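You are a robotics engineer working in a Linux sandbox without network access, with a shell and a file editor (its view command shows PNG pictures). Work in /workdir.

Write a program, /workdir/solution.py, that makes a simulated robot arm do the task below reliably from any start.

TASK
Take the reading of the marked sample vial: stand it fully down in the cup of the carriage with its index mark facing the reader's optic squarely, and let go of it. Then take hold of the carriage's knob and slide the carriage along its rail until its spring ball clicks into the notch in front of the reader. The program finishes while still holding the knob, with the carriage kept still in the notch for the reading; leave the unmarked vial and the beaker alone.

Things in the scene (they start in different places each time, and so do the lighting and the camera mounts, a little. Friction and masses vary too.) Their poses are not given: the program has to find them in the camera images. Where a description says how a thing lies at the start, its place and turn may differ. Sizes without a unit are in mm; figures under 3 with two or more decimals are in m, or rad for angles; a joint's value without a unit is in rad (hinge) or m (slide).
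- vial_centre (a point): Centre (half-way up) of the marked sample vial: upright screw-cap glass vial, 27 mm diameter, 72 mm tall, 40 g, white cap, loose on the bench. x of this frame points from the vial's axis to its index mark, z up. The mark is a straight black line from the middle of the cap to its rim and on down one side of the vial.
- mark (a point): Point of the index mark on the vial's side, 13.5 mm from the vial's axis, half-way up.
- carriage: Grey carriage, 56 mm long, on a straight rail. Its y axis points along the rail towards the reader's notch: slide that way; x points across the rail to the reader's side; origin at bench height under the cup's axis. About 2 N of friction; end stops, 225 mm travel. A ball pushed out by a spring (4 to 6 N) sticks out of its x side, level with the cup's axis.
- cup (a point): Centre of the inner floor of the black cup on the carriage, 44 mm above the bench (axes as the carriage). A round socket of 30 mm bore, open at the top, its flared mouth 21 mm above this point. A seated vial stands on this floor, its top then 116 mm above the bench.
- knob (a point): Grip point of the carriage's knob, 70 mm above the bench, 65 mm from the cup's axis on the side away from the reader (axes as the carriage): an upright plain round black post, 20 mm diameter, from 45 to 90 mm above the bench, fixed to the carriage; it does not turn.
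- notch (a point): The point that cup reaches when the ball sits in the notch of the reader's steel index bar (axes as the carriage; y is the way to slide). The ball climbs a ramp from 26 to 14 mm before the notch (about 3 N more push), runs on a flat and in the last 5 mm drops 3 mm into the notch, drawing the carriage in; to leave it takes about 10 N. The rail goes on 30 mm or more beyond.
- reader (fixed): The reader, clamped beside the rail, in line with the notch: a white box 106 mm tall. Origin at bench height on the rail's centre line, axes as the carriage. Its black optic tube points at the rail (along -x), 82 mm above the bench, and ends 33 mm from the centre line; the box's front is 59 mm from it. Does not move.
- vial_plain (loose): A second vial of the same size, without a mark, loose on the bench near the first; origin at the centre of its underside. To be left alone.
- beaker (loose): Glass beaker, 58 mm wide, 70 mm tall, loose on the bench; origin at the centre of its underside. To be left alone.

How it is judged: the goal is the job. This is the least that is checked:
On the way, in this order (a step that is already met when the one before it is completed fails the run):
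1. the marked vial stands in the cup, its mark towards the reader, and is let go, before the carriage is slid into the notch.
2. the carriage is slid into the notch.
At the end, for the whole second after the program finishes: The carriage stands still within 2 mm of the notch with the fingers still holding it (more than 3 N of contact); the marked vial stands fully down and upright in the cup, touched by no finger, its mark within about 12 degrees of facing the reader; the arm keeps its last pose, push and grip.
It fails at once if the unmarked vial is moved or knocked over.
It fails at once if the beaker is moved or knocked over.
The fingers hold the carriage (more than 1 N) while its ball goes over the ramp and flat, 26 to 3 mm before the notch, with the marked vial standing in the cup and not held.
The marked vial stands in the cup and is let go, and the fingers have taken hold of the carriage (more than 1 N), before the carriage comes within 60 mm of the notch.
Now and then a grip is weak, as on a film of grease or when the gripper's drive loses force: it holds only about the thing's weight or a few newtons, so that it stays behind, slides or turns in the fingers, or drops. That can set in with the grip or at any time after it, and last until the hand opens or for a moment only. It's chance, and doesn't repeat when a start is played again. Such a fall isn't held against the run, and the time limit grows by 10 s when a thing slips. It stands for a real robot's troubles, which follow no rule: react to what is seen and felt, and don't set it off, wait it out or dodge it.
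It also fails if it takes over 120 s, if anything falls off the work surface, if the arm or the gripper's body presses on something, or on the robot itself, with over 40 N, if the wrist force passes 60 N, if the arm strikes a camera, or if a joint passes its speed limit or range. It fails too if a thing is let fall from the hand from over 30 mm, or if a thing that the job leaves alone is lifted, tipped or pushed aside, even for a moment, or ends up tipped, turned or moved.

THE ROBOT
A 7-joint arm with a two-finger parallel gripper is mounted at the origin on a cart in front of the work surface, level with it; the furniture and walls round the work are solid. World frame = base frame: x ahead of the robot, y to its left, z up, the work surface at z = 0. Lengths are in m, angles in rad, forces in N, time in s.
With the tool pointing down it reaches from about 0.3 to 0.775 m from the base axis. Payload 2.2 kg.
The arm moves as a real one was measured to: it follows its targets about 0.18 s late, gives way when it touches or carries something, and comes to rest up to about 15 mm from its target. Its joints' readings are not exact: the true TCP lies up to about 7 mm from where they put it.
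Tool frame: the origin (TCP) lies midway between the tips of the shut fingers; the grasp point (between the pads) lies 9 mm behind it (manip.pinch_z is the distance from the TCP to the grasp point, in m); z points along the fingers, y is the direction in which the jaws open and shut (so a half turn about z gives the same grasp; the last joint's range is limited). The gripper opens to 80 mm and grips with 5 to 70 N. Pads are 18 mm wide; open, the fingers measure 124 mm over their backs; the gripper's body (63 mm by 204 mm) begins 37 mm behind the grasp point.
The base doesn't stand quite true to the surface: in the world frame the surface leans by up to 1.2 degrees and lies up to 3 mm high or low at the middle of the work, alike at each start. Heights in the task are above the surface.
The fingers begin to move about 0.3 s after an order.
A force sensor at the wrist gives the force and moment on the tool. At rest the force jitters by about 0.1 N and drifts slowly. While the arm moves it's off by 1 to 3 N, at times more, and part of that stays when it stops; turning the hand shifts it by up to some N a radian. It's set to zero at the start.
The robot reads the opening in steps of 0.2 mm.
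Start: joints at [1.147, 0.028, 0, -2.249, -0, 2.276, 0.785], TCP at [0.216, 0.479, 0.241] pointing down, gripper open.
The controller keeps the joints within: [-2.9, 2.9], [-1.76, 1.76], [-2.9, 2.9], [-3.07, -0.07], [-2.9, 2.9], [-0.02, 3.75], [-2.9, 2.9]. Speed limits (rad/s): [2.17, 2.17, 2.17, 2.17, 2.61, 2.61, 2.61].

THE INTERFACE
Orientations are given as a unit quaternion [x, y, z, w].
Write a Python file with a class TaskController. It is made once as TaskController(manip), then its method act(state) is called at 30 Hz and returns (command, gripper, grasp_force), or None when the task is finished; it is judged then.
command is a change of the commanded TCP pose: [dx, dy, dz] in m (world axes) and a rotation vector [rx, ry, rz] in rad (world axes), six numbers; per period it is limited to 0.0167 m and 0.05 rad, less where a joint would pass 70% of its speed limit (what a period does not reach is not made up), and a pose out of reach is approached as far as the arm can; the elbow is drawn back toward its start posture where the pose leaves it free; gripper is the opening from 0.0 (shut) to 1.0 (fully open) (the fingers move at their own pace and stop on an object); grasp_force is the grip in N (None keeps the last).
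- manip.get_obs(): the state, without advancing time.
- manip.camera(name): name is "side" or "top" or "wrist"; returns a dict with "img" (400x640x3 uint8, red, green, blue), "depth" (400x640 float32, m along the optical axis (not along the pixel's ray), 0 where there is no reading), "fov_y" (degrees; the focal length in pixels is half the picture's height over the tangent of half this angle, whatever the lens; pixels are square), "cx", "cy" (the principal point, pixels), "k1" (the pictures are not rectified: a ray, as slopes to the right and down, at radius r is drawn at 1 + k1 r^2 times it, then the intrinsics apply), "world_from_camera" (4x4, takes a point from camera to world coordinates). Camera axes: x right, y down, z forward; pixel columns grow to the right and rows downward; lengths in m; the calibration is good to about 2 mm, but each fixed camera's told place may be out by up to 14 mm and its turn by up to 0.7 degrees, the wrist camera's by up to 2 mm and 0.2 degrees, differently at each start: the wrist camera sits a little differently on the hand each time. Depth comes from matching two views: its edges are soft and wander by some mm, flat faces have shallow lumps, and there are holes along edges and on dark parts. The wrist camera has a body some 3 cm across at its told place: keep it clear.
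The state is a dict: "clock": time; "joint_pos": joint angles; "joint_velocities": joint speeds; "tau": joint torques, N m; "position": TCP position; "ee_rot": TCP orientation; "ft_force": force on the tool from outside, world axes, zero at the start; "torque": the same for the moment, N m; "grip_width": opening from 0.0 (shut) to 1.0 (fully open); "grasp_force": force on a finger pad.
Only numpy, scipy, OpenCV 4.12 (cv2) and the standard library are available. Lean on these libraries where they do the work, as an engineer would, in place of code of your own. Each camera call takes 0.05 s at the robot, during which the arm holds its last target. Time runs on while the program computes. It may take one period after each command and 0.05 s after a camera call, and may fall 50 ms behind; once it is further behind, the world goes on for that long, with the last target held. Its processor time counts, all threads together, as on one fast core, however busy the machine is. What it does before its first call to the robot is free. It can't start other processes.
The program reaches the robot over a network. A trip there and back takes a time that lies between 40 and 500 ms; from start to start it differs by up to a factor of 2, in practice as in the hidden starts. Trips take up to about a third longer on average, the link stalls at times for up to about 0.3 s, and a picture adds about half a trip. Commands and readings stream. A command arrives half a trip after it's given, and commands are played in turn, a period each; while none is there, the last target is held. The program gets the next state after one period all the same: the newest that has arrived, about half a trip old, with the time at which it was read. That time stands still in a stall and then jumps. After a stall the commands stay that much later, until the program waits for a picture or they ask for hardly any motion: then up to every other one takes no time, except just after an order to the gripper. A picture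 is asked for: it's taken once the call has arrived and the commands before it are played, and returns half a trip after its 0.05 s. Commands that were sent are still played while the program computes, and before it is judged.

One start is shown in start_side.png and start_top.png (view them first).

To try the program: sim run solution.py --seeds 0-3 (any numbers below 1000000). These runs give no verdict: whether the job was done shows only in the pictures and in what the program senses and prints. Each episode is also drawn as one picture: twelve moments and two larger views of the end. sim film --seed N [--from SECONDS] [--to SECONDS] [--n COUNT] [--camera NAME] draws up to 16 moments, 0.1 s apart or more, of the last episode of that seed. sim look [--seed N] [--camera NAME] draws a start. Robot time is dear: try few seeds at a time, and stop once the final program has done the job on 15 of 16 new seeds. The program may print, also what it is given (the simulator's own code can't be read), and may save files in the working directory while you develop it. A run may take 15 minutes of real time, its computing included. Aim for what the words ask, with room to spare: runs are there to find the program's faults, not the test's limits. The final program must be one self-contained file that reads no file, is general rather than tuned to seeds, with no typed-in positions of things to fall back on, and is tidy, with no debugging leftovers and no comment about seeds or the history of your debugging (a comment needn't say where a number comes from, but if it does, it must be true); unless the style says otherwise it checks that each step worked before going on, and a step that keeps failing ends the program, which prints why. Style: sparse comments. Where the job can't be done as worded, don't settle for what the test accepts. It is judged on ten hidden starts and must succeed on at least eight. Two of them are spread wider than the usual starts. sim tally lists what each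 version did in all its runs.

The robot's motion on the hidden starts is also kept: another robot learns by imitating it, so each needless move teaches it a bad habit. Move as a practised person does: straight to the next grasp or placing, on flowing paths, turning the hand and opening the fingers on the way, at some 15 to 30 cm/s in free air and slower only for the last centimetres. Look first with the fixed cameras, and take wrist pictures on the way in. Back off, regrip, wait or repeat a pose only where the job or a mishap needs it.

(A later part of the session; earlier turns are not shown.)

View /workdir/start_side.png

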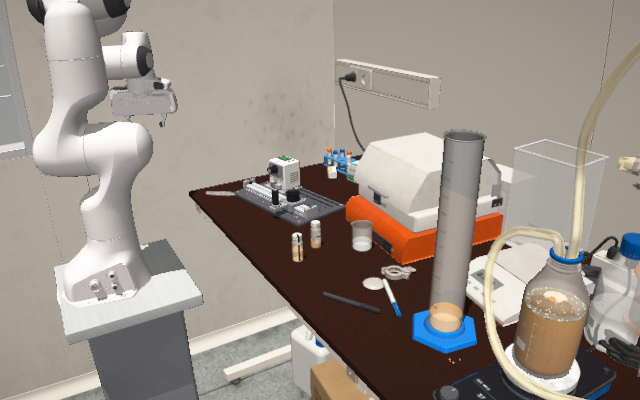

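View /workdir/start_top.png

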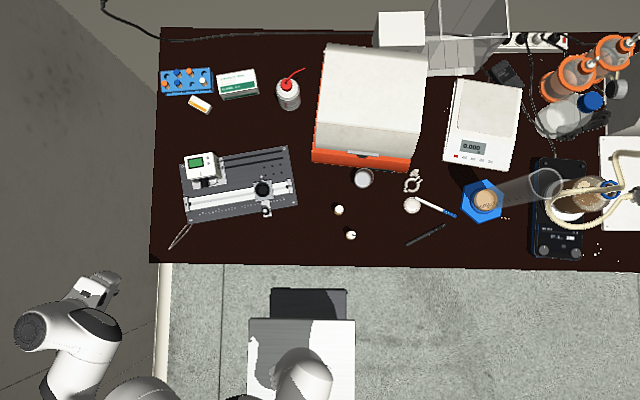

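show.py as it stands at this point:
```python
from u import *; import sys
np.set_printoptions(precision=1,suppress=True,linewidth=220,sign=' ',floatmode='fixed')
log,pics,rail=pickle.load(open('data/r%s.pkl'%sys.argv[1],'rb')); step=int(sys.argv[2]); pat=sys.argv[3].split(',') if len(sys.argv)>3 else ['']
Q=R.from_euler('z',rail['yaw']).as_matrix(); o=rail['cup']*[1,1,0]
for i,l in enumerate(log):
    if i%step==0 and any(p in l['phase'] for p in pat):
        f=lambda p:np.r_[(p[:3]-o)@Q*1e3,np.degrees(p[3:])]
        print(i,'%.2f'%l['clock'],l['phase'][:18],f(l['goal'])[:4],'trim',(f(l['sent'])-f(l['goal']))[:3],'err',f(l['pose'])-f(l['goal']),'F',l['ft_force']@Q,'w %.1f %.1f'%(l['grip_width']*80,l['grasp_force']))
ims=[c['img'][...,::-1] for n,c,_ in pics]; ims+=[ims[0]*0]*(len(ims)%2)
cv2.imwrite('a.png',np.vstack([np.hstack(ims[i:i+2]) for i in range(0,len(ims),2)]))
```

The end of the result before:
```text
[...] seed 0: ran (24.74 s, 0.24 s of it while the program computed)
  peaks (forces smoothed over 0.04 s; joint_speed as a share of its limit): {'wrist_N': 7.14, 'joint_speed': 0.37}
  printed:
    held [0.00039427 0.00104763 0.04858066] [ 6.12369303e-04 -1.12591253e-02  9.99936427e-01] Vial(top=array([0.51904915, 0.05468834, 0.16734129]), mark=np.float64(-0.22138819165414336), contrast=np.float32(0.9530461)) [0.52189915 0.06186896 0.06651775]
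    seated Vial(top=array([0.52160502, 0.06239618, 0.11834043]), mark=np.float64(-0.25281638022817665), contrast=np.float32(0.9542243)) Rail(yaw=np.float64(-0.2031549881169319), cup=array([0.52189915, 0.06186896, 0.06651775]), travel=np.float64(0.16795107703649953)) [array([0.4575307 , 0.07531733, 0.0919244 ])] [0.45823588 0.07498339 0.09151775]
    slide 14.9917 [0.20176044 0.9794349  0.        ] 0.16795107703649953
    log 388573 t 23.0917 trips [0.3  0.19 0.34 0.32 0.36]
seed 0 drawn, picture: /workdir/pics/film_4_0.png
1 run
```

```bash
cd /workdir; python show.py 388573 4
```

View /workdir/a.png

View /workdir/pics/film_4_0.png

```text
0 0.34 approach/move [-383.7  346.7  242.0   65.7] trim [-0.0 -0.0  0.0] err [-0.0  0.0 -0.0  0.0 -0.0  0.0] F [-0.1 -0.1  0.2] w 80.0 0.0
4 0.53 approach/move [-382.2  344.1  241.5   64.9] trim [-0.0 -0.0  0.0] err [-1.5  2.6  0.6  0.8 -0.0 -0.0] F [-0.0 -0.2 -0.1] w 80.0 0.0
8 0.66 approach/move [-375.9  333.4  239.2   61.7] trim [-0.0 -0.0  0.0] err [-7.8 13.4  2.8  4.0 -0.0  0.0] F [-0.1 -0.2  0.0] w 80.0 0.0
12 0.82 approach/move [-363.6  312.4  234.7   55.5] trim [ 0.0 -0.0 -0.0] err [-20.1  34.3   7.3  10.2  -0.0  -0.0] F [-0.0 -0.2 -0.0] w 80.0 0.0
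16 0.93 approach/move [-346.6  283.3  228.5   46.8] trim [ 0.1 -0.0 -0.1] err [-37.1  63.4  13.5  18.9  -0.0  -0.0] F [-0.1 -0.1 -0.1] w 80.0 0.0
20 1.10 approach/move [-328.1  251.7  221.8   37.4] trim [ 0.1 -0.0 -0.2] err [-53.2  94.3  19.9  27.5   0.0  -0.0] F [-0.6  0.5  0.2] w 77.4 0.0
24 1.23 approach/move [-309.5  220.0  215.1   28.0] trim [ 0.1 -0.0 -0.2] err [-63.9 118.7  22.5  33.6   0.6  -0.0] F [-0.5  1.1 -0.2] w 65.2 0.0
28 1.32 approach/move [-291.0  188.3  208.3   18.5] trim [ 0.1 -0.0 -0.2] err [-72.9 139.3  24.7  39.1   1.0  -0.1] F [-0.8  0.9 -0.2] w 56.3 0.0
32 1.44 approach/move [-272.4  156.6  201.6    9.1] trim [ 0.1 -0.0 -0.2] err [-75.2 150.1  25.2  41.8   1.4  -0.2] F [ 1.5 -0.3 -0.4] w 48.7 0.0
36 1.62 approach/move [-253.9  124.9  194.8   -0.3] trim [ 0.1 -0.0 -0.2] err [-65.3 139.3  23.0  38.8   1.7  -0.1] F [ 2.6  0.7  0.7] w 48.0 0.0
40 1.77 approach/move [-235.3   93.2  188.1   -9.8] trim [ 0.1 -0.0 -0.2] err [-62.9 135.7  23.1  38.2   1.6  -0.2] F [ 3.0  0.3 -1.0] w 48.0 0.0
44 1.88 approach/move [-216.8   61.5  181.4  -19.2] trim [ 0.1 -0.0 -0.2] err [-66.3 140.4  24.6  40.0   1.4  -0.4] F [ 4.6 -1.6 -0.2] w 48.0 0.0
48 1.99 approach/move [-198.2   29.8  174.6  -28.6] trim [ 0.1 -0.0 -0.2] err [-68.8 143.0  25.4  41.2   1.0  -0.5] F [ 4.8 -1.8 -0.2] w 48.0 0.0
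52 2.13 approach/move [-179.7   -1.8  167.9  -38.1] trim [ 0.1 -0.0 -0.2] err [-68.1 139.5  24.8  40.6   0.6  -0.7] F [ 4.9 -2.9  0.3] w 48.0 0.0
56 2.30 approach/move [-161.1  -33.5  161.1  -47.5] trim [ 0.1 -0.0 -0.2] err [-64.1 129.9  23.2  38.3   0.1  -0.8] F [ 5.4 -3.2  0.5] w 48.0 0.0
60 2.38 approach/move [-142.6  -65.2  154.4  -56.9] trim [ 0.1 -0.0 -0.2] err [-71.4 141.1  25.9  41.8  -0.1  -0.7] F [ 5.5 -5.5 -0.9] w 48.0 0.0
64 2.52 approach/move [-124.0  -96.9  147.6  -66.4] trim [ 0.1 -0.0 -0.2] err [-72.1 140.0  26.3  41.8  -0.4  -0.6] F [ 5.4 -6.3 -0.5] w 48.0 0.0
68 2.68 approach/move [-105.5 -128.6  140.9  -75.8] trim [ 0.1 -0.0 -0.2] err [-69.6 130.7  27.8  39.4  -0.7  -0.1] F [ 5.7 -7.4 -1.0] w 48.0 0.0
72 2.84 approach/move [ -87.0 -160.2  134.2  -85.2] trim [ 0.1 -0.0 -0.2] err [-71.8 129.0  31.1  39.5  -0.8   0.4] F [ 5.8 -8.3  0.4] w 48.0 0.0
76 2.92 approach/move [ -70.7 -188.0  128.3  -93.5] trim [ 0.1 -0.0 -0.2] err [-81.7 143.1  34.6  43.3  -0.8   0.6] F [ 6.4 -7.6  0.0] w 48.0 0.0
80 3.08 approach/move [ -59.6 -207.0  124.2  -99.2] trim [ 0.1 -0.0 -0.2] err [-77.7 125.3  29.9  38.1  -0.8   1.0] F [ 4.9 -8.1  0.6] w 48.0 0.0
84 3.23 approach/move [ -54.4 -215.9  122.3 -101.8] trim [ 0.1 -0.0 -0.2] err [-65.1  97.4  24.8  30.6  -1.0   1.0] F [  4.8 -10.9  -0.7] w 48.0 0.0
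88 3.34 approach/move [ -53.4 -217.5  122.0 -102.3] trim [ 0.1 -0.0 -0.2] err [-52.0  73.3  20.7  23.5  -0.9   1.0] F [  3.8 -12.1  -0.5] w 48.0 0.0
92 4.06 pick/move [ -53.6 -219.0  121.3 -102.3] trim [ 0.8  0.1 -0.1] err [-4.7  0.1  0.7  1.3 -0.9  0.0] F [  1.3 -11.8   0.2] w 48.0 0.0
96 4.16 pick/move [ -54.1 -223.6  115.0 -102.3] trim [ 2.2  0.4 -0.2] err [-4.0  5.4  7.1  1.3 -0.9  0.0] F [  1.4 -12.2   0.0] w 48.0 0.0
100 4.33 pick/move [ -54.1 -223.7  100.4 -102.3] trim [ 3.2  0.5 -0.2] err [-3.9  5.8 21.8  1.2 -0.9  0.1] F [  1.4 -11.9  -0.1] w 48.0 0.0
104 4.42 pick/move [ -54.1 -223.7   80.8 -102.3] trim [ 3.8  0.5 -0.3] err [-3.9  5.7 41.4  1.2 -0.9  0.1] F [  1.3 -11.9  -0.2] w 48.0 0.0
108 4.59 pick/move [ -54.1 -223.7   62.1 -102.3] trim [ 4.2  0.5 -0.3] err [-3.8  4.9 59.7  0.6 -0.7  0.1] F [  1.5 -11.9   0.0] w 48.0 0.0
112 4.67 pick/move [ -54.1 -223.7   50.3 -102.3] trim [ 4.7  0.6 -0.3] err [-4.1  3.7 70.2  0.0 -0.5 -0.1] F [  1.2 -12.6  -0.3] w 48.0 0.0
116 4.88 pick/move [ -54.1 -223.7   46.5 -102.3] trim [ 5.4  0.6 -0.3] err [-4.3  2.7 61.4 -1.3 -0.1 -0.3] F [  1.2 -12.6   0.4] w 48.0 0.0
120 4.96 pick/await_grip/wa [ -54.1 -223.7   46.4 -102.3] trim [ 5.7  0.4 -0.3] err [-4.2  3.3 51.5 -1.6  0.0 -0.3] F [  1.0 -12.3   0.6] w 48.0 0.0
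124 5.14 pick/await_grip/wa [ -54.1 -223.7   46.4 -102.3] trim [ 5.7  0.4 -0.3] err [-4.4  4.0 24.8 -1.8  0.0 -0.6] F [  0.1 -13.1  -2.0] w 48.0 0.0
128 5.28 pick/await_grip/wa [ -54.1 -223.7   46.4 -102.3] trim [ 5.7  0.4 -0.3] err [-4.2  3.6  9.0 -1.6 -0.2 -0.8] F [  1.1 -12.7  -1.0] w 48.0 0.0
132 5.38 pick/await_grip/wa [ -54.1 -223.7   46.4 -102.3] trim [ 5.7  0.4 -0.3] err [-3.3  3.1  2.4 -1.4 -0.3 -0.9] F [  0.9 -11.9  -0.5] w 48.0 0.0
136 5.53 pick/await_grip/wa [ -54.1 -223.7   46.4 -102.3] trim [ 5.7  0.4 -0.3] err [-1.4  2.6  0.0 -1.3 -0.2 -0.8] F [  1.3 -12.5  -0.3] w 48.0 0.0
140 5.68 pick/await_grip/wa [ -54.1 -223.7   46.4 -102.3] trim [ 5.7  0.4 -0.3] err [-0.1  2.6  0.5 -1.3 -0.0 -0.6] F [  1.3 -12.3   0.0] w 38.8 0.0
144 5.78 pick/await_grip/wa [ -54.1 -223.7   46.4 -102.3] trim [ 5.7  0.4 -0.3] err [ 0.2  2.8  0.6 -1.4  0.0 -0.6] F [  1.2 -12.4  -0.1] w 29.1 0.0
148 5.93 carry/move [ -54.1 -223.7   48.6 -102.3] trim [ 5.5 -0.8 -0.5] err [ 0.5  2.9 -1.7 -1.4  0.2 -0.6] F [  1.0 -12.1   0.9] w 26.4 19.9
152 6.05 carry/move [ -54.1 -223.7   61.0 -102.3] trim [ 5.4 -1.5 -0.7] err [  0.7   2.9 -14.0  -1.5   0.3  -0.6] F [  0.8 -12.3   1.1] w 26.4 19.9
156 6.18 carry/move [ -54.1 -223.6   85.1 -102.3] trim [ 5.2 -1.9 -0.7] err [  0.9   2.9 -38.1  -1.6   0.4  -0.5] F [  0.8 -12.1   1.3] w 26.4 19.9
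160 6.28 carry/move [ -53.4 -221.2  113.5 -101.0] trim [ 5.0 -2.3 -0.7] err [  0.4   0.5 -66.6  -2.8   0.5  -0.5] F [  0.5 -12.2   1.2] w 26.4 19.9
164 6.47 carry/move [ -51.3 -212.8  134.7  -96.7] trim [ 4.6 -2.6 -0.7] err [ -1.3  -8.4 -87.6  -6.8   0.4  -0.4] F [  0.8 -11.7   0.2] w 26.4 19.9
168 6.59 carry/move [ -47.4 -197.7  143.6  -89.0] trim [ 4.1 -2.7 -0.7] err [ -4.1 -24.6 -94.8 -14.0   0.2  -0.2] F [  0.8 -12.3  -1.8] w 26.4 19.9
172 6.74 carry/move [ -42.5 -178.6  144.4  -79.3] trim [ 2.6 -2.7 -0.7] err [ -5.2 -43.8 -82.1 -22.4   0.1   0.1] F [  0.9 -12.3  -1.5] w 26.4 19.9
176 6.87 carry/move [ -37.6 -159.1  144.4  -69.4] trim [ 1.7 -2.8 -0.7] err [ -6.9 -61.9 -58.6 -30.9   0.2   0.3] F [  1.5 -12.1  -0.0] w 26.4 19.9
180 7.00 carry/move [ -32.6 -139.6  144.4  -59.5] trim [ 1.7 -2.8 -0.7] err [ -9.2 -77.4 -29.7 -38.5   0.2   0.5] F [  1.8 -12.7   0.3] w 26.4 19.9
184 7.14 carry/move [ -27.6 -120.1  144.4  -49.5] trim [ 1.7 -2.8 -0.7] err [-12.4 -85.4  -8.5 -42.6   0.1   0.9] F [  1.9 -12.1   1.8] w 26.4 19.9
188 7.23 carry/move [ -22.6 -100.6  144.4  -39.6] trim [ 1.7 -2.8 -0.7] err [-16.6 -93.3  -3.1 -47.0   0.1   0.9] F [  2.8 -10.9  -0.1] w 26.4 19.9
192 7.41 carry/move [-17.6 -81.1 144.4 -29.7] trim [ 1.7 -2.8 -0.7] err [-21.1 -86.1  -2.5 -44.8   0.0   0.9] F [  3.2 -10.3  -0.5] w 26.4 19.9
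196 7.53 carry/move [-12.6 -61.6 144.4 -19.7] trim [ 1.7 -2.8 -0.6] err [-24.7 -86.7  -1.3 -45.5  -0.1   0.8] F [ 4.6 -9.5 -0.8] w 26.4 19.9
200 7.67 carry/move [ -7.7 -42.1 144.4  -9.8] trim [ 1.7 -2.8 -0.7] err [-26.1 -85.8   0.5 -45.0  -0.3   0.7] F [ 4.1 -9.5 -0.8] w 26.4 19.9
204 7.82 carry/move [ -2.9 -23.6 144.4  -0.3] trim [ 1.7 -2.8 -1.2] err [-26.1 -84.3   1.4 -43.9  -0.5   0.5] F [ 5.9 -7.9 -0.7] w 26.4 19.9
208 7.94 carry/move [  0.6  -9.9 144.4   6.6] trim [ 1.7 -2.8 -1.6] err [-25.1 -80.2   1.4 -41.6  -0.6   0.3] F [ 5.4 -7.3  0.2] w 26.4 19.9
212 8.02 carry/move [  2.4  -3.0 144.4  10.2] trim [ 1.7 -2.8 -1.8] err [-24.2 -76.4   1.4 -39.5  -0.7   0.2] F [ 6.0 -7.4 -0.8] w 26.4 19.9
216 8.19 carry/move [  2.7  -1.5 144.4  10.9] trim [ 1.7 -2.8 -2.0] err [-18.3 -52.7   1.4 -27.2  -0.7  -0.1] F [ 5.7 -4.7 -0.2] w 26.4 19.9
220 8.88 insert/move [  1.9  -0.9 143.9  10.5] trim [ 2.1 -2.7 -1.5] err [-2.3 -3.6 -0.9 -0.4 -0.1 -0.3] F [ 4.9 -2.5 -0.9] w 26.4 19.9
224 9.07 insert/move [ -0.7   0.8 138.9   9.1] trim [ 3.0 -2.2 -1.1] err [ 0.5 -5.2  4.1  1.3 -0.1 -0.3] F [ 4.7 -2.9 -0.4] w 26.4 19.9
228 9.19 insert/move [ -0.7   0.8 129.7   9.1] trim [ 3.6 -1.3 -0.9] err [ 0.6 -5.2 13.4  1.4 -0.1 -0.3] F [ 4.7 -3.0 -0.4] w 26.4 19.9
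232 9.33 insert/move [ -0.7   0.8 122.2   9.1] trim [ 4.0 -0.8 -0.8] err [ 0.6 -5.2 20.8  1.4 -0.0 -0.3] F [ 4.7 -2.7 -0.4] w 26.4 19.9
236 9.45 insert/move [ -0.7   0.8 117.2   9.1] trim [ 4.1 -0.4 -0.8] err [ 0.5 -5.1 25.6  1.4 -0.0 -0.3] F [ 4.8 -2.8 -0.3] w 26.4 19.9
240 9.60 insert/move [ -0.7   0.8 111.9   9.1] trim [ 4.3 -0.3 -0.8] err [-0.9 -4.4 28.0  1.5  0.3 -0.2] F [ 5.5 -2.9  0.5] w 26.4 19.9
244 9.73 insert/move [ -0.7   0.8 106.6   9.1] trim [ 5.1  0.1 -0.8] err [-2.6 -4.0 26.6  1.6  0.8 -0.2] F [ 5.2 -2.5 -0.6] w 26.4 19.9
248 9.87 insert/move [ -0.7   0.8 101.2   9.1] trim [ 5.9  0.7 -0.8] err [-3.2 -3.5 24.0  1.6  1.0 -0.1] F [ 4.7 -2.6 -1.0] w 26.4 19.9
252 9.98 insert/move [-0.7  0.8 95.9  9.1] trim [ 6.4  1.3 -0.8] err [-3.1 -3.3 23.6  1.6  1.0 -0.0] F [ 4.5 -2.5 -1.0] w 26.4 19.9
256 10.11 insert/move [-0.7  0.8 92.3  9.1] trim [ 6.7  1.9 -0.8] err [-2.6 -3.1 22.2  1.6  1.0  0.0] F [ 4.9 -2.3 -0.3] w 26.4 19.9
260 10.28 insert/wait [-0.7  0.8 92.1  9.1] trim [ 6.7  2.1 -0.8] err [-0.5 -2.2 17.4  1.6  0.5 -0.0] F [ 5.3 -2.8  0.0] w 26.4 19.9
264 10.38 insert/wait [-0.7  0.8 92.1  9.1] trim [ 6.7  2.1 -0.8] err [-0.1 -2.0 14.0  1.5  0.4 -0.0] F [ 4.7 -2.5 -0.6] w 26.4 19.9
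268 10.48 insert/wait [-0.7  0.8 92.1  9.1] trim [ 6.7  2.1 -0.8] err [-0.0 -2.1 10.0  1.4  0.4 -0.0] F [ 5.2 -2.1 -0.4] w 26.4 19.9
272 10.67 insert/wait [-0.7  0.8 92.1  9.1] trim [ 6.7  2.1 -0.8] err [ 0.1 -1.6  3.0  1.1  0.2 -0.0] F [ 5.6 -2.8 -0.2] w 26.4 19.9
276 10.78 insert/wait [-0.7  0.8 92.1  9.1] trim [ 6.7  2.1 -0.8] err [ 0.7 -1.0  2.7  1.0  0.1 -0.1] F [ 4.0 -2.7  1.0] w 26.4 19.9
280 10.93 go_to_knob/wait [-0.7  0.8 92.1  9.1] trim [ 6.7  2.1 -0.8] err [ 0.8 -0.8  2.7  1.0  0.1 -0.2] F [ 4.2 -2.4  1.1] w 26.4 19.9
284 11.06 go_to_knob/wait [-0.7  0.8 92.1  9.1] trim [ 6.7  2.1 -0.8] err [ 0.8 -0.8  2.7  1.0  0.1 -0.2] F [ 4.3 -2.5  1.2] w 26.4 19.9
288 11.21 go_to_knob/wait [-0.7  0.8 92.1  9.1] trim [ 6.7  2.1 -0.8] err [ 0.8 -0.7  2.7  1.0  0.1 -0.3] F [ 3.8 -2.3  1.2] w 26.4 19.9
292 11.34 go_to_knob/wait [-0.7  0.8 92.1  9.1] trim [ 6.7  2.1 -0.8] err [ 0.9 -0.7  2.7  1.1  0.1 -0.3] F [ 3.6 -2.3  1.3] w 26.4 19.9
296 11.44 go_to_knob/wait [-0.7  0.8 92.1  9.1] trim [ 6.7  2.1 -0.8] err [ 0.9 -0.7  2.7  1.1  0.1 -0.4] F [ 3.5 -2.5  1.4] w 26.4 19.9
300 11.59 go_to_knob/wait [-0.7  0.8 92.1  9.1] trim [ 6.7  2.1 -0.8] err [ 0.9 -0.6  2.7  1.1  0.1 -0.4] F [ 3.4 -2.2  1.9] w 26.4 19.9
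304 11.73 go_to_knob/move [-0.7  0.8 92.2  8.9] trim [ 6.4  2.3 -1.4] err [ 1.2 -1.1  2.5  1.2  0.1 -0.5] F [ 5.4 -2.7 -0.2] w 34.7 0.0
308 11.87 go_to_knob/move [-3.2  0.8 94.6  6.4] trim [ 6.0  2.9 -2.1] err [ 3.9 -1.9 -0.1  3.7  0.1 -0.6] F [ 4.9 -2.8 -0.3] w 47.8 0.0
312 12.00 go_to_knob/move [-13.3   0.6 100.7  -0.1] trim [ 5.6  3.4 -2.6] err [14.2 -1.9 -6.2 10.2  0.1 -0.6] F [ 5.3 -2.5 -0.3] w 55.3 0.0
316 12.12 go_to_knob/move [-30.0   0.4 107.5  -7.3] trim [ 5.4  3.8 -2.8] err [ 30.8  -1.7 -13.0  17.4   0.1  -0.6] F [ 5.4 -2.6 -0.3] w 56.0 0.0
320 12.25 go_to_knob/move [-45.0   0.1 111.1 -11.2] trim [ 5.2  4.0 -2.9] err [ 45.8  -1.3 -16.7  21.1   0.1  -0.6] F [ 5.1 -2.1 -0.2] w 56.0 0.0
324 12.40 go_to_knob/move [-52.1   0.0 111.5 -11.6] trim [ 5.2  4.2 -2.9] err [ 52.8  -0.6 -17.2  19.4   0.1  -0.4] F [ 4.5 -2.8 -0.5] w 56.0 0.0
328 12.53 go_to_knob/move [-53.0  -0.0 111.5 -11.6] trim [ 5.2  4.2 -2.9] err [ 52.7   1.3 -17.3  14.8   0.1  -0.2] F [ 5.6 -2.6 -0.3] w 56.0 0.0
332 13.29 grip_knob/move [-54.6   0.0 110.2 -11.6] trim [ 4.6  3.2 -0.4] err [13.7  4.1 -5.3  0.5  0.2 -0.3] F [ 5.9 -5.0 -0.4] w 56.0 0.0
336 13.45 grip_knob/move [-60.8   0.1 103.3 -11.6] trim [ 0.9  2.2  1.2] err [19.9  3.8  1.6  0.4  0.2 -0.3] F [ 5.5 -4.8 -0.1] w 56.0 0.0
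340 13.58 grip_knob/move [-65.4   0.2  90.2 -11.6] trim [-2.2  1.4  2.2] err [24.5  3.8 14.7  0.4  0.1 -0.3] F [ 5.6 -4.7 -0.1] w 56.0 0.0
344 13.72 grip_knob/move [-65.8   0.2  76.3 -11.6] trim [-3.5  1.0  2.9] err [24.7  3.7 28.7  0.3  0.1 -0.3] F [ 6.0 -4.6 -0.2] w 56.0 0.0
348 13.82 grip_knob/move [-65.8   0.2  67.5 -11.6] trim [-3.6  0.9  3.2] err [22.7  3.1 36.8  0.2  0.1 -0.2] F [ 6.4 -5.0  0.2] w 56.0 0.0
352 13.97 grip_knob/move [-65.8   0.2  65.1 -11.6] trim [-3.6  1.1  3.2] err [14.1  1.7 33.2  0.2  0.1 -0.1] F [ 5.3 -4.7  1.4] w 56.0 0.0
356 14.11 grip_knob/await_gr [-65.8   0.2  65.1 -11.6] trim [-3.6  1.1  3.2] err [ 5.3  0.2 25.6  0.1 -0.1 -0.0] F [ 5.6 -4.5  0.6] w 56.0 0.0
360 14.20 grip_knob/await_gr [-65.8   0.2  65.1 -11.6] trim [-3.6  1.1  3.2] err [ 1.5 -0.7 19.6  0.1 -0.2  0.1] F [ 5.4 -4.6 -0.1] w 56.0 0.0
364 14.38 grip_knob/await_gr [-65.8   0.2  65.1 -11.6] trim [-3.6  1.1  3.2] err [-0.9 -1.5  9.1  0.0 -0.2  0.1] F [ 6.0 -5.1 -0.1] w 56.0 0.0
368 14.50 grip_knob/await_gr [-65.8   0.2  65.1 -11.6] trim [-3.6  1.1  3.2] err [-1.4 -1.7  5.1  0.0 -0.2  0.1] F [ 5.9 -4.4 -0.1] w 56.0 0.0
372 14.59 grip_knob/await_gr [-65.8   0.2  65.1 -11.6] trim [-3.6  1.1  3.2] err [-1.5 -1.7  4.4  0.0 -0.2  0.1] F [ 5.8 -4.7 -0.4] w 54.8 0.0
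376 14.77 grip_knob/await_gr [-65.8   0.2  65.1 -11.6] trim [-3.6  1.1  3.2] err [-1.4 -1.6  4.5  0.0 -0.2  0.1] F [ 6.0 -4.7 -0.2] w 39.5 0.0
380 14.86 grip_knob/await_gr [-65.8   0.2  65.1 -11.6] trim [-3.6  1.1  3.2] err [-1.4 -1.6  4.5  0.0 -0.2  0.1] F [ 5.8 -4.9 -0.2] w 30.6 0.0
384 15.03 slide/move [-65.8   0.4  65.1 -11.6] trim [-3.6  1.1  3.2] err [-1.3 -1.0  4.5  0.0 -0.3  0.2] F [ 5.6 -5.0  0.3] w 19.4 35.0
388 15.16 slide/move [-65.8   4.8  65.1 -11.6] trim [-3.6  1.1  3.2] err [-1.3 -5.4  4.5  0.0 -0.3  0.2] F [ 5.6 -5.1 -0.1] w 19.4 35.0
392 15.30 slide/move [-65.8  17.5  65.1 -11.6] trim [-3.6  1.1  3.2] err [ -1.3 -18.1   4.5   0.0  -0.3   0.2] F [ 5.7 -5.1 -0.1] w 19.4 35.0
396 15.40 slide/move [-65.8  36.4  65.1 -11.6] trim [-3.6  1.1  3.2] err [ -1.3 -37.1   4.5   0.0  -0.3   0.2] F [ 5.6 -5.1 -0.1] w 19.4 35.0
400 15.57 slide/move [-65.8  56.4  65.1 -11.6] trim [-3.6  1.1  3.2] err [ -1.3 -57.0   4.5  -0.0  -0.3   0.2] F [ 6.1 -6.2  0.1] w 19.4 35.0
404 15.71 slide/move [-65.8  76.4  65.1 -11.6] trim [-3.6  1.1  3.2] err [ -1.4 -75.8   4.5  -0.2  -0.4   0.2] F [10.3 -7.0 -2.4] w 19.4 35.0
408 15.84 slide/move [-65.8  96.4  65.1 -11.6] trim [-3.6  1.1  3.2] err [ -1.5 -87.7   4.7  -0.3  -0.6   0.3] F [ 9.4 -7.7 -2.5] w 19.4 34.9
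412 15.93 slide/move [-65.8 116.1  65.1 -11.6] trim [-3.6  1.1  3.2] err [ -1.5 -96.3   4.9  -0.2  -0.8   0.4] F [ 9.6 -7.5 -2.7] w 19.4 34.9
416 16.09 slide/move [-65.8 130.9  65.1 -11.6] trim [-3.6  1.1  3.2] err [ -1.7 -86.3   5.3  -0.2  -1.2   0.8] F [10.1 -6.6 -1.5] w 19.4 35.0
420 16.23 slide/move [-65.8 137.9  65.1 -11.6] trim [-3.6  1.1  3.2] err [ -1.9 -72.2   5.7  -0.3  -1.3   1.0] F [ 9.7 -7.0 -1.3] w 19.4 35.0
424 16.35 slide/move [-65.8 139.8  65.1 -11.6] trim [-3.6  1.1  3.2] err [ -2.0 -58.5   6.0  -0.4  -1.2   1.0] F [ 9.4 -7.9 -1.0] w 19.4 35.0
428 16.51 slide/move [-65.8 141.7  65.1 -11.6] trim [-3.6  1.1  3.2] err [ -2.2 -38.5   6.4  -0.4  -1.1   1.1] F [ 9.7 -6.3 -0.4] w 19.4 35.1
432 16.62 slide/move [-65.8 143.7  65.1 -11.6] trim [-3.6  1.1  3.2] err [ -2.3 -26.1   6.6  -0.4  -1.0   1.1] F [ 8.9 -6.1 -0.4] w 19.4 35.1
436 16.77 slide/move [-65.8 145.7  65.1 -11.6] trim [-3.6  1.1  3.2] err [ -2.4 -16.8   6.8  -0.4  -1.0   1.2] F [ 8.4 -6.1  0.8] w 19.4 35.1
440 16.88 slide/move [-65.8 147.7  65.1 -11.6] trim [-3.6  1.1  3.2] err [ -2.4 -15.8   6.9  -0.4  -0.9   1.1] F [ 8.7 -6.5  1.3] w 19.4 35.1
444 16.99 slide/move [-65.8 149.7  65.1 -11.6] trim [-3.6  1.1  3.2] err [ -2.4 -16.7   6.9  -0.4  -0.9   1.1] F [ 8.2 -7.0  1.0] w 19.4 35.1
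448 17.17 slide/move [-65.8 151.7  65.1 -11.6] trim [-3.6  1.1  3.2] err [ -2.4 -17.0   6.9  -0.5  -0.8   1.1] F [ 7.9 -6.8  1.2] w 19.4 35.1
452 17.31 slide/move [-65.8 153.7  65.1 -11.6] trim [-3.6  1.1  3.2] err [ -2.5 -16.9   7.0  -0.4  -0.8   1.1] F [ 7.7 -6.9  0.8] w 19.4 35.1
456 17.42 slide/move [-65.8 155.7  65.1 -11.6] trim [-3.6  1.1  3.2] err [ -2.5 -17.2   7.0  -0.4  -0.8   1.1] F [ 8.1 -7.0  0.4] w 19.4 35.1
460 17.58 slide/move [-65.8 157.7  65.1 -11.6] trim [-3.6  1.1  3.2] err [ -2.5 -16.5   7.0  -0.4  -0.8   1.1] F [ 7.9 -6.8  0.3] w 19.4 35.1
464 17.65 slide/move [-65.8 159.7  65.1 -11.6] trim [-3.6  1.1  3.2] err [ -2.5 -17.5   7.1  -0.4  -0.8   1.1] F [ 7.9 -6.8  0.1] w 19.4 35.1
468 17.77 slide/move [-65.8 161.7  65.1 -11.6] trim [-3.6  1.1  3.2] err [ -2.5 -17.7   7.1  -0.4  -0.8   1.1] F [ 7.6 -6.6  0.7] w 19.4 35.1
472 17.95 slide/move [-65.8 163.7  65.1 -11.6] trim [-3.6  1.1  3.2] err [ -2.5 -16.8   7.2  -0.4  -0.8   1.1] F [ 8.1 -6.2  1.3] w 19.4 35.1
476 18.10 slide/move [-65.8 165.7  65.1 -11.6] trim [-3.6  1.1  3.2] err [ -2.6 -16.5   7.2  -0.4  -0.8   1.1] F [ 8.2 -6.7  1.2] w 19.4 35.1
480 18.24 slide/move [-65.8 167.7  65.1 -11.6] trim [-3.6  1.1  3.2] err [ -2.6 -16.6   7.2  -0.4  -0.8   1.1] F [ 8.0 -9.3  1.4] w 19.4 35.1
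484 18.36 slide/move [-65.8 169.7  65.1 -11.6] trim [-3.6  1.1  3.2] err [ -2.6 -18.6   7.2  -0.5  -0.7   1.0] F [ 7.9 -9.3  1.6] w 19.4 35.0
488 18.47 slide/move [-65.8 171.7  65.1 -11.6] trim [-3.6  1.1  3.2] err [ -2.6 -20.5   7.3  -0.5  -0.6   1.0] F [  7.9 -10.0   1.5] w 19.4 35.0
492 18.57 slide/move [-65.8 173.7  65.1 -11.6] trim [-3.6  1.1  3.2] err [ -2.6 -22.1   7.3  -0.5  -0.6   1.0] F [  7.8 -10.0   2.0] w 19.4 35.0
496 18.77 slide/move [-65.8 175.7  65.1 -11.6] trim [-3.6  1.1  3.2] err [ -2.6 -22.0   7.3  -0.5  -0.6   0.9] F [  7.7 -10.0   1.7] w 19.4 35.0
500 18.89 slide/move [-65.8 177.7  65.1 -11.6] trim [-3.6  1.1  3.2] err [ -2.6 -22.8   7.3  -0.5  -0.6   0.9] F [  8.2 -10.4   1.9] w 19.4 35.0
504 19.00 slide/move [-65.8 179.7  65.1 -11.6] trim [-3.6  1.1  3.2] err [ -2.6 -23.6   7.3  -0.5  -0.5   0.9] F [  7.8 -11.1   1.7] w 19.4 35.0
508 19.16 slide/move [-65.8 181.7  65.1 -11.6] trim [-3.6  1.1  3.2] err [ -2.7 -23.8   7.4  -0.5  -0.5   0.9] F [  7.6 -10.7   2.0] w 19.4 35.0
512 19.31 slide/move [-65.8 183.7  65.1 -11.6] trim [-3.6  1.1  3.2] err [ -2.7 -23.0   7.4  -0.5  -0.6   0.9] F [ 7.4 -8.6  0.7] w 19.4 35.0
516 19.44 slide/move [-65.8 185.3  65.1 -11.6] trim [-3.6  1.1  3.2] err [ -2.7 -20.0   7.5  -0.4  -0.7   1.0] F [ 8.1 -7.7  1.2] w 19.4 35.0
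520 19.52 slide/move [-65.8 186.0  65.1 -11.6] trim [-3.6  1.1  3.2] err [ -2.7 -18.6   7.5  -0.4  -0.7   1.0] F [ 8.3 -7.7  1.8] w 19.4 35.0
524 19.72 slide/move [-65.8 186.1  65.1 -11.6] trim [-3.6  1.1  3.2] err [ -2.7 -13.7   7.6  -0.4  -0.8   1.1] F [ 8.0 -4.8  0.4] w 19.4 35.0
528 19.80 slide/wait [-65.8 186.1  65.1 -11.6] trim [-3.6  1.1  3.2] err [ -2.8 -11.9   7.7  -0.4  -0.8   1.1] F [ 7.4 -7.8  1.2] w 19.4 35.0
532 19.97 slide/wait [-65.8 186.1  65.1 -11.6] trim [-3.6  1.1  3.2] err [ -2.8 -11.9   7.7  -0.4  -0.7   1.0] F [ 7.6 -8.8  2.1] w 19.4 35.0
536 20.10 slide/wait [-65.8 186.1  65.1 -11.6] trim [-3.6  1.1  3.2] err [ -2.8 -11.9   7.7  -0.4  -0.6   0.9] F [ 7.4 -9.0  2.1] w 19.4 35.0
540 20.24 slide/wait [-65.8 186.1  65.1 -11.6] trim [-3.6  1.1  3.2] err [ -2.8 -11.9   7.7  -0.4  -0.6   0.9] F [ 7.4 -8.9  2.1] w 19.4 35.0
544 20.34 slide/wait [-65.8 186.1  65.1 -11.6] trim [-3.6  1.1  3.2] err [ -2.8 -11.9   7.7  -0.4  -0.6   0.9] F [ 7.6 -9.1  2.0] w 19.4 35.0
548 20.48 slide/wait [-65.8 186.1  65.1 -11.6] trim [-3.6  1.1  3.2] err [ -2.8 -11.9   7.7  -0.4  -0.6   0.9] F [ 7.5 -9.0  2.0] w 19.4 35.0
552 20.64 slide/wait [-65.8 186.1  65.1 -11.6] trim [-3.6  1.1  3.2] err [ -2.8 -11.9   7.7  -0.4  -0.6   0.9] F [ 7.6 -9.2  2.2] w 19.4 35.0
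556 20.77 slide/move [-65.8 186.1  65.1 -11.6] trim [-3.6  1.1  3.2] err [ -2.8 -11.8   7.7  -0.4  -0.6   0.9] F [ 7.4 -9.1  2.1] w 19.4 35.0
560 20.90 slide/move [-65.8 185.7  65.1 -11.6] trim [-3.6  1.1  3.2] err [ -2.8 -11.4   7.7  -0.4  -0.6   0.9] F [ 7.5 -9.0  2.1] w 19.4 35.0
564 21.00 slide/move [-65.8 184.4  65.1 -11.6] trim [-3.6  1.1  3.2] err [ -2.8 -10.1   7.7  -0.4  -0.6   0.9] F [ 7.3 -9.1  2.3] w 19.4 35.0
568 21.17 slide/move [-65.8 182.5  65.1 -11.6] trim [-3.6  1.1  3.2] err [-2.8 -8.3  7.7 -0.4 -0.7  0.9] F [ 7.3 -9.0  2.4] w 19.4 35.0
572 21.32 slide/move [-65.8 180.5  65.1 -11.6] trim [-3.6  1.1  3.2] err [-2.8 -6.3  7.7 -0.4 -0.7  0.9] F [ 7.1 -8.8  2.1] w 19.4 35.0
576 21.45 slide/move [-65.8 178.5  65.1 -11.6] trim [-3.6  1.1  3.2] err [-2.7 -4.3  7.7 -0.4 -0.7  0.9] F [ 7.0 -8.6  2.5] w 19.4 35.0
580 21.57 slide/move [-65.8 176.5  65.1 -11.6] trim [-3.6  1.1  3.2] err [-2.7 -2.3  7.7 -0.4 -0.7  0.9] F [ 6.7 -8.0  2.4] w 19.4 35.0
584 21.66 slide/move [-65.8 174.5  65.1 -11.6] trim [-3.6  1.1  3.2] err [-2.7 -0.3  7.7 -0.4 -0.7  0.8] F [ 6.3 -7.8  2.5] w 19.4 35.0
588 21.83 slide/move [-65.8 173.0  65.1 -11.6] trim [-3.6  1.1  3.2] err [-2.7  1.2  7.7 -0.4 -0.7  0.8] F [ 5.7 -7.1  2.9] w 19.4 35.0
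592 21.97 slide/move [-65.8 172.2  65.1 -11.6] trim [-3.6  1.1  3.2] err [-2.7  1.9  7.7 -0.4 -0.7  0.8] F [ 5.4 -6.8  3.1] w 19.4 35.0
596 22.11 slide/move [-65.8 172.1  65.1 -11.6] trim [-3.6  1.1  3.2] err [-2.7  2.0  7.7 -0.4 -0.7  0.8] F [ 4.8 -6.4  3.3] w 19.4 35.0
600 22.15 slide/wait [-65.8 172.1  65.1 -11.6] trim [-3.6  1.1  3.2] err [-2.7  1.9  7.7 -0.4 -0.7  0.8] F [ 4.5 -6.2  3.3] w 19.4 35.0
604 22.38 slide/wait [-65.8 172.1  65.1 -11.6] trim [-3.6  1.1  3.2] err [-2.6  1.9  7.7 -0.4 -0.7  0.8] F [ 4.5 -5.8  3.5] w 19.4 35.0
608 22.52 slide/wait [-65.8 172.1  65.1 -11.6] trim [-3.6  1.1  3.2] err [-2.6  1.9  7.7 -0.4 -0.7  0.8] F [ 4.2 -5.7  3.5] w 19.4 35.0
612 22.64 slide/wait [-65.8 172.1  65.1 -11.6] trim [-3.6  1.1  3.2] err [-2.6  1.9  7.7 -0.4 -0.7  0.8] F [ 4.2 -5.8  3.5] w 19.4 35.0
616 22.75 slide/wait [-65.8 172.1  65.1 -11.6] trim [-3.6  1.1  3.2] err [-2.6  1.9  7.7 -0.4 -0.7  0.8] F [ 4.3 -5.7  3.4] w 19.4 35.0
620 22.92 slide/wait [-65.8 172.1  65.1 -11.6] trim [-3.6  1.1  3.2] err [-2.6  1.9  7.7 -0.4 -0.7  0.8] F [ 4.3 -5.8  3.5] w 19.4 35.0
624 22.98 slide/wait [-65.8 172.1  65.1 -11.6] trim [-3.6  1.1  3.2] err [-2.6  1.9  7.7 -0.4 -0.7  0.8] F [ 4.3 -5.8  3.5] w 19.4 35.0
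```

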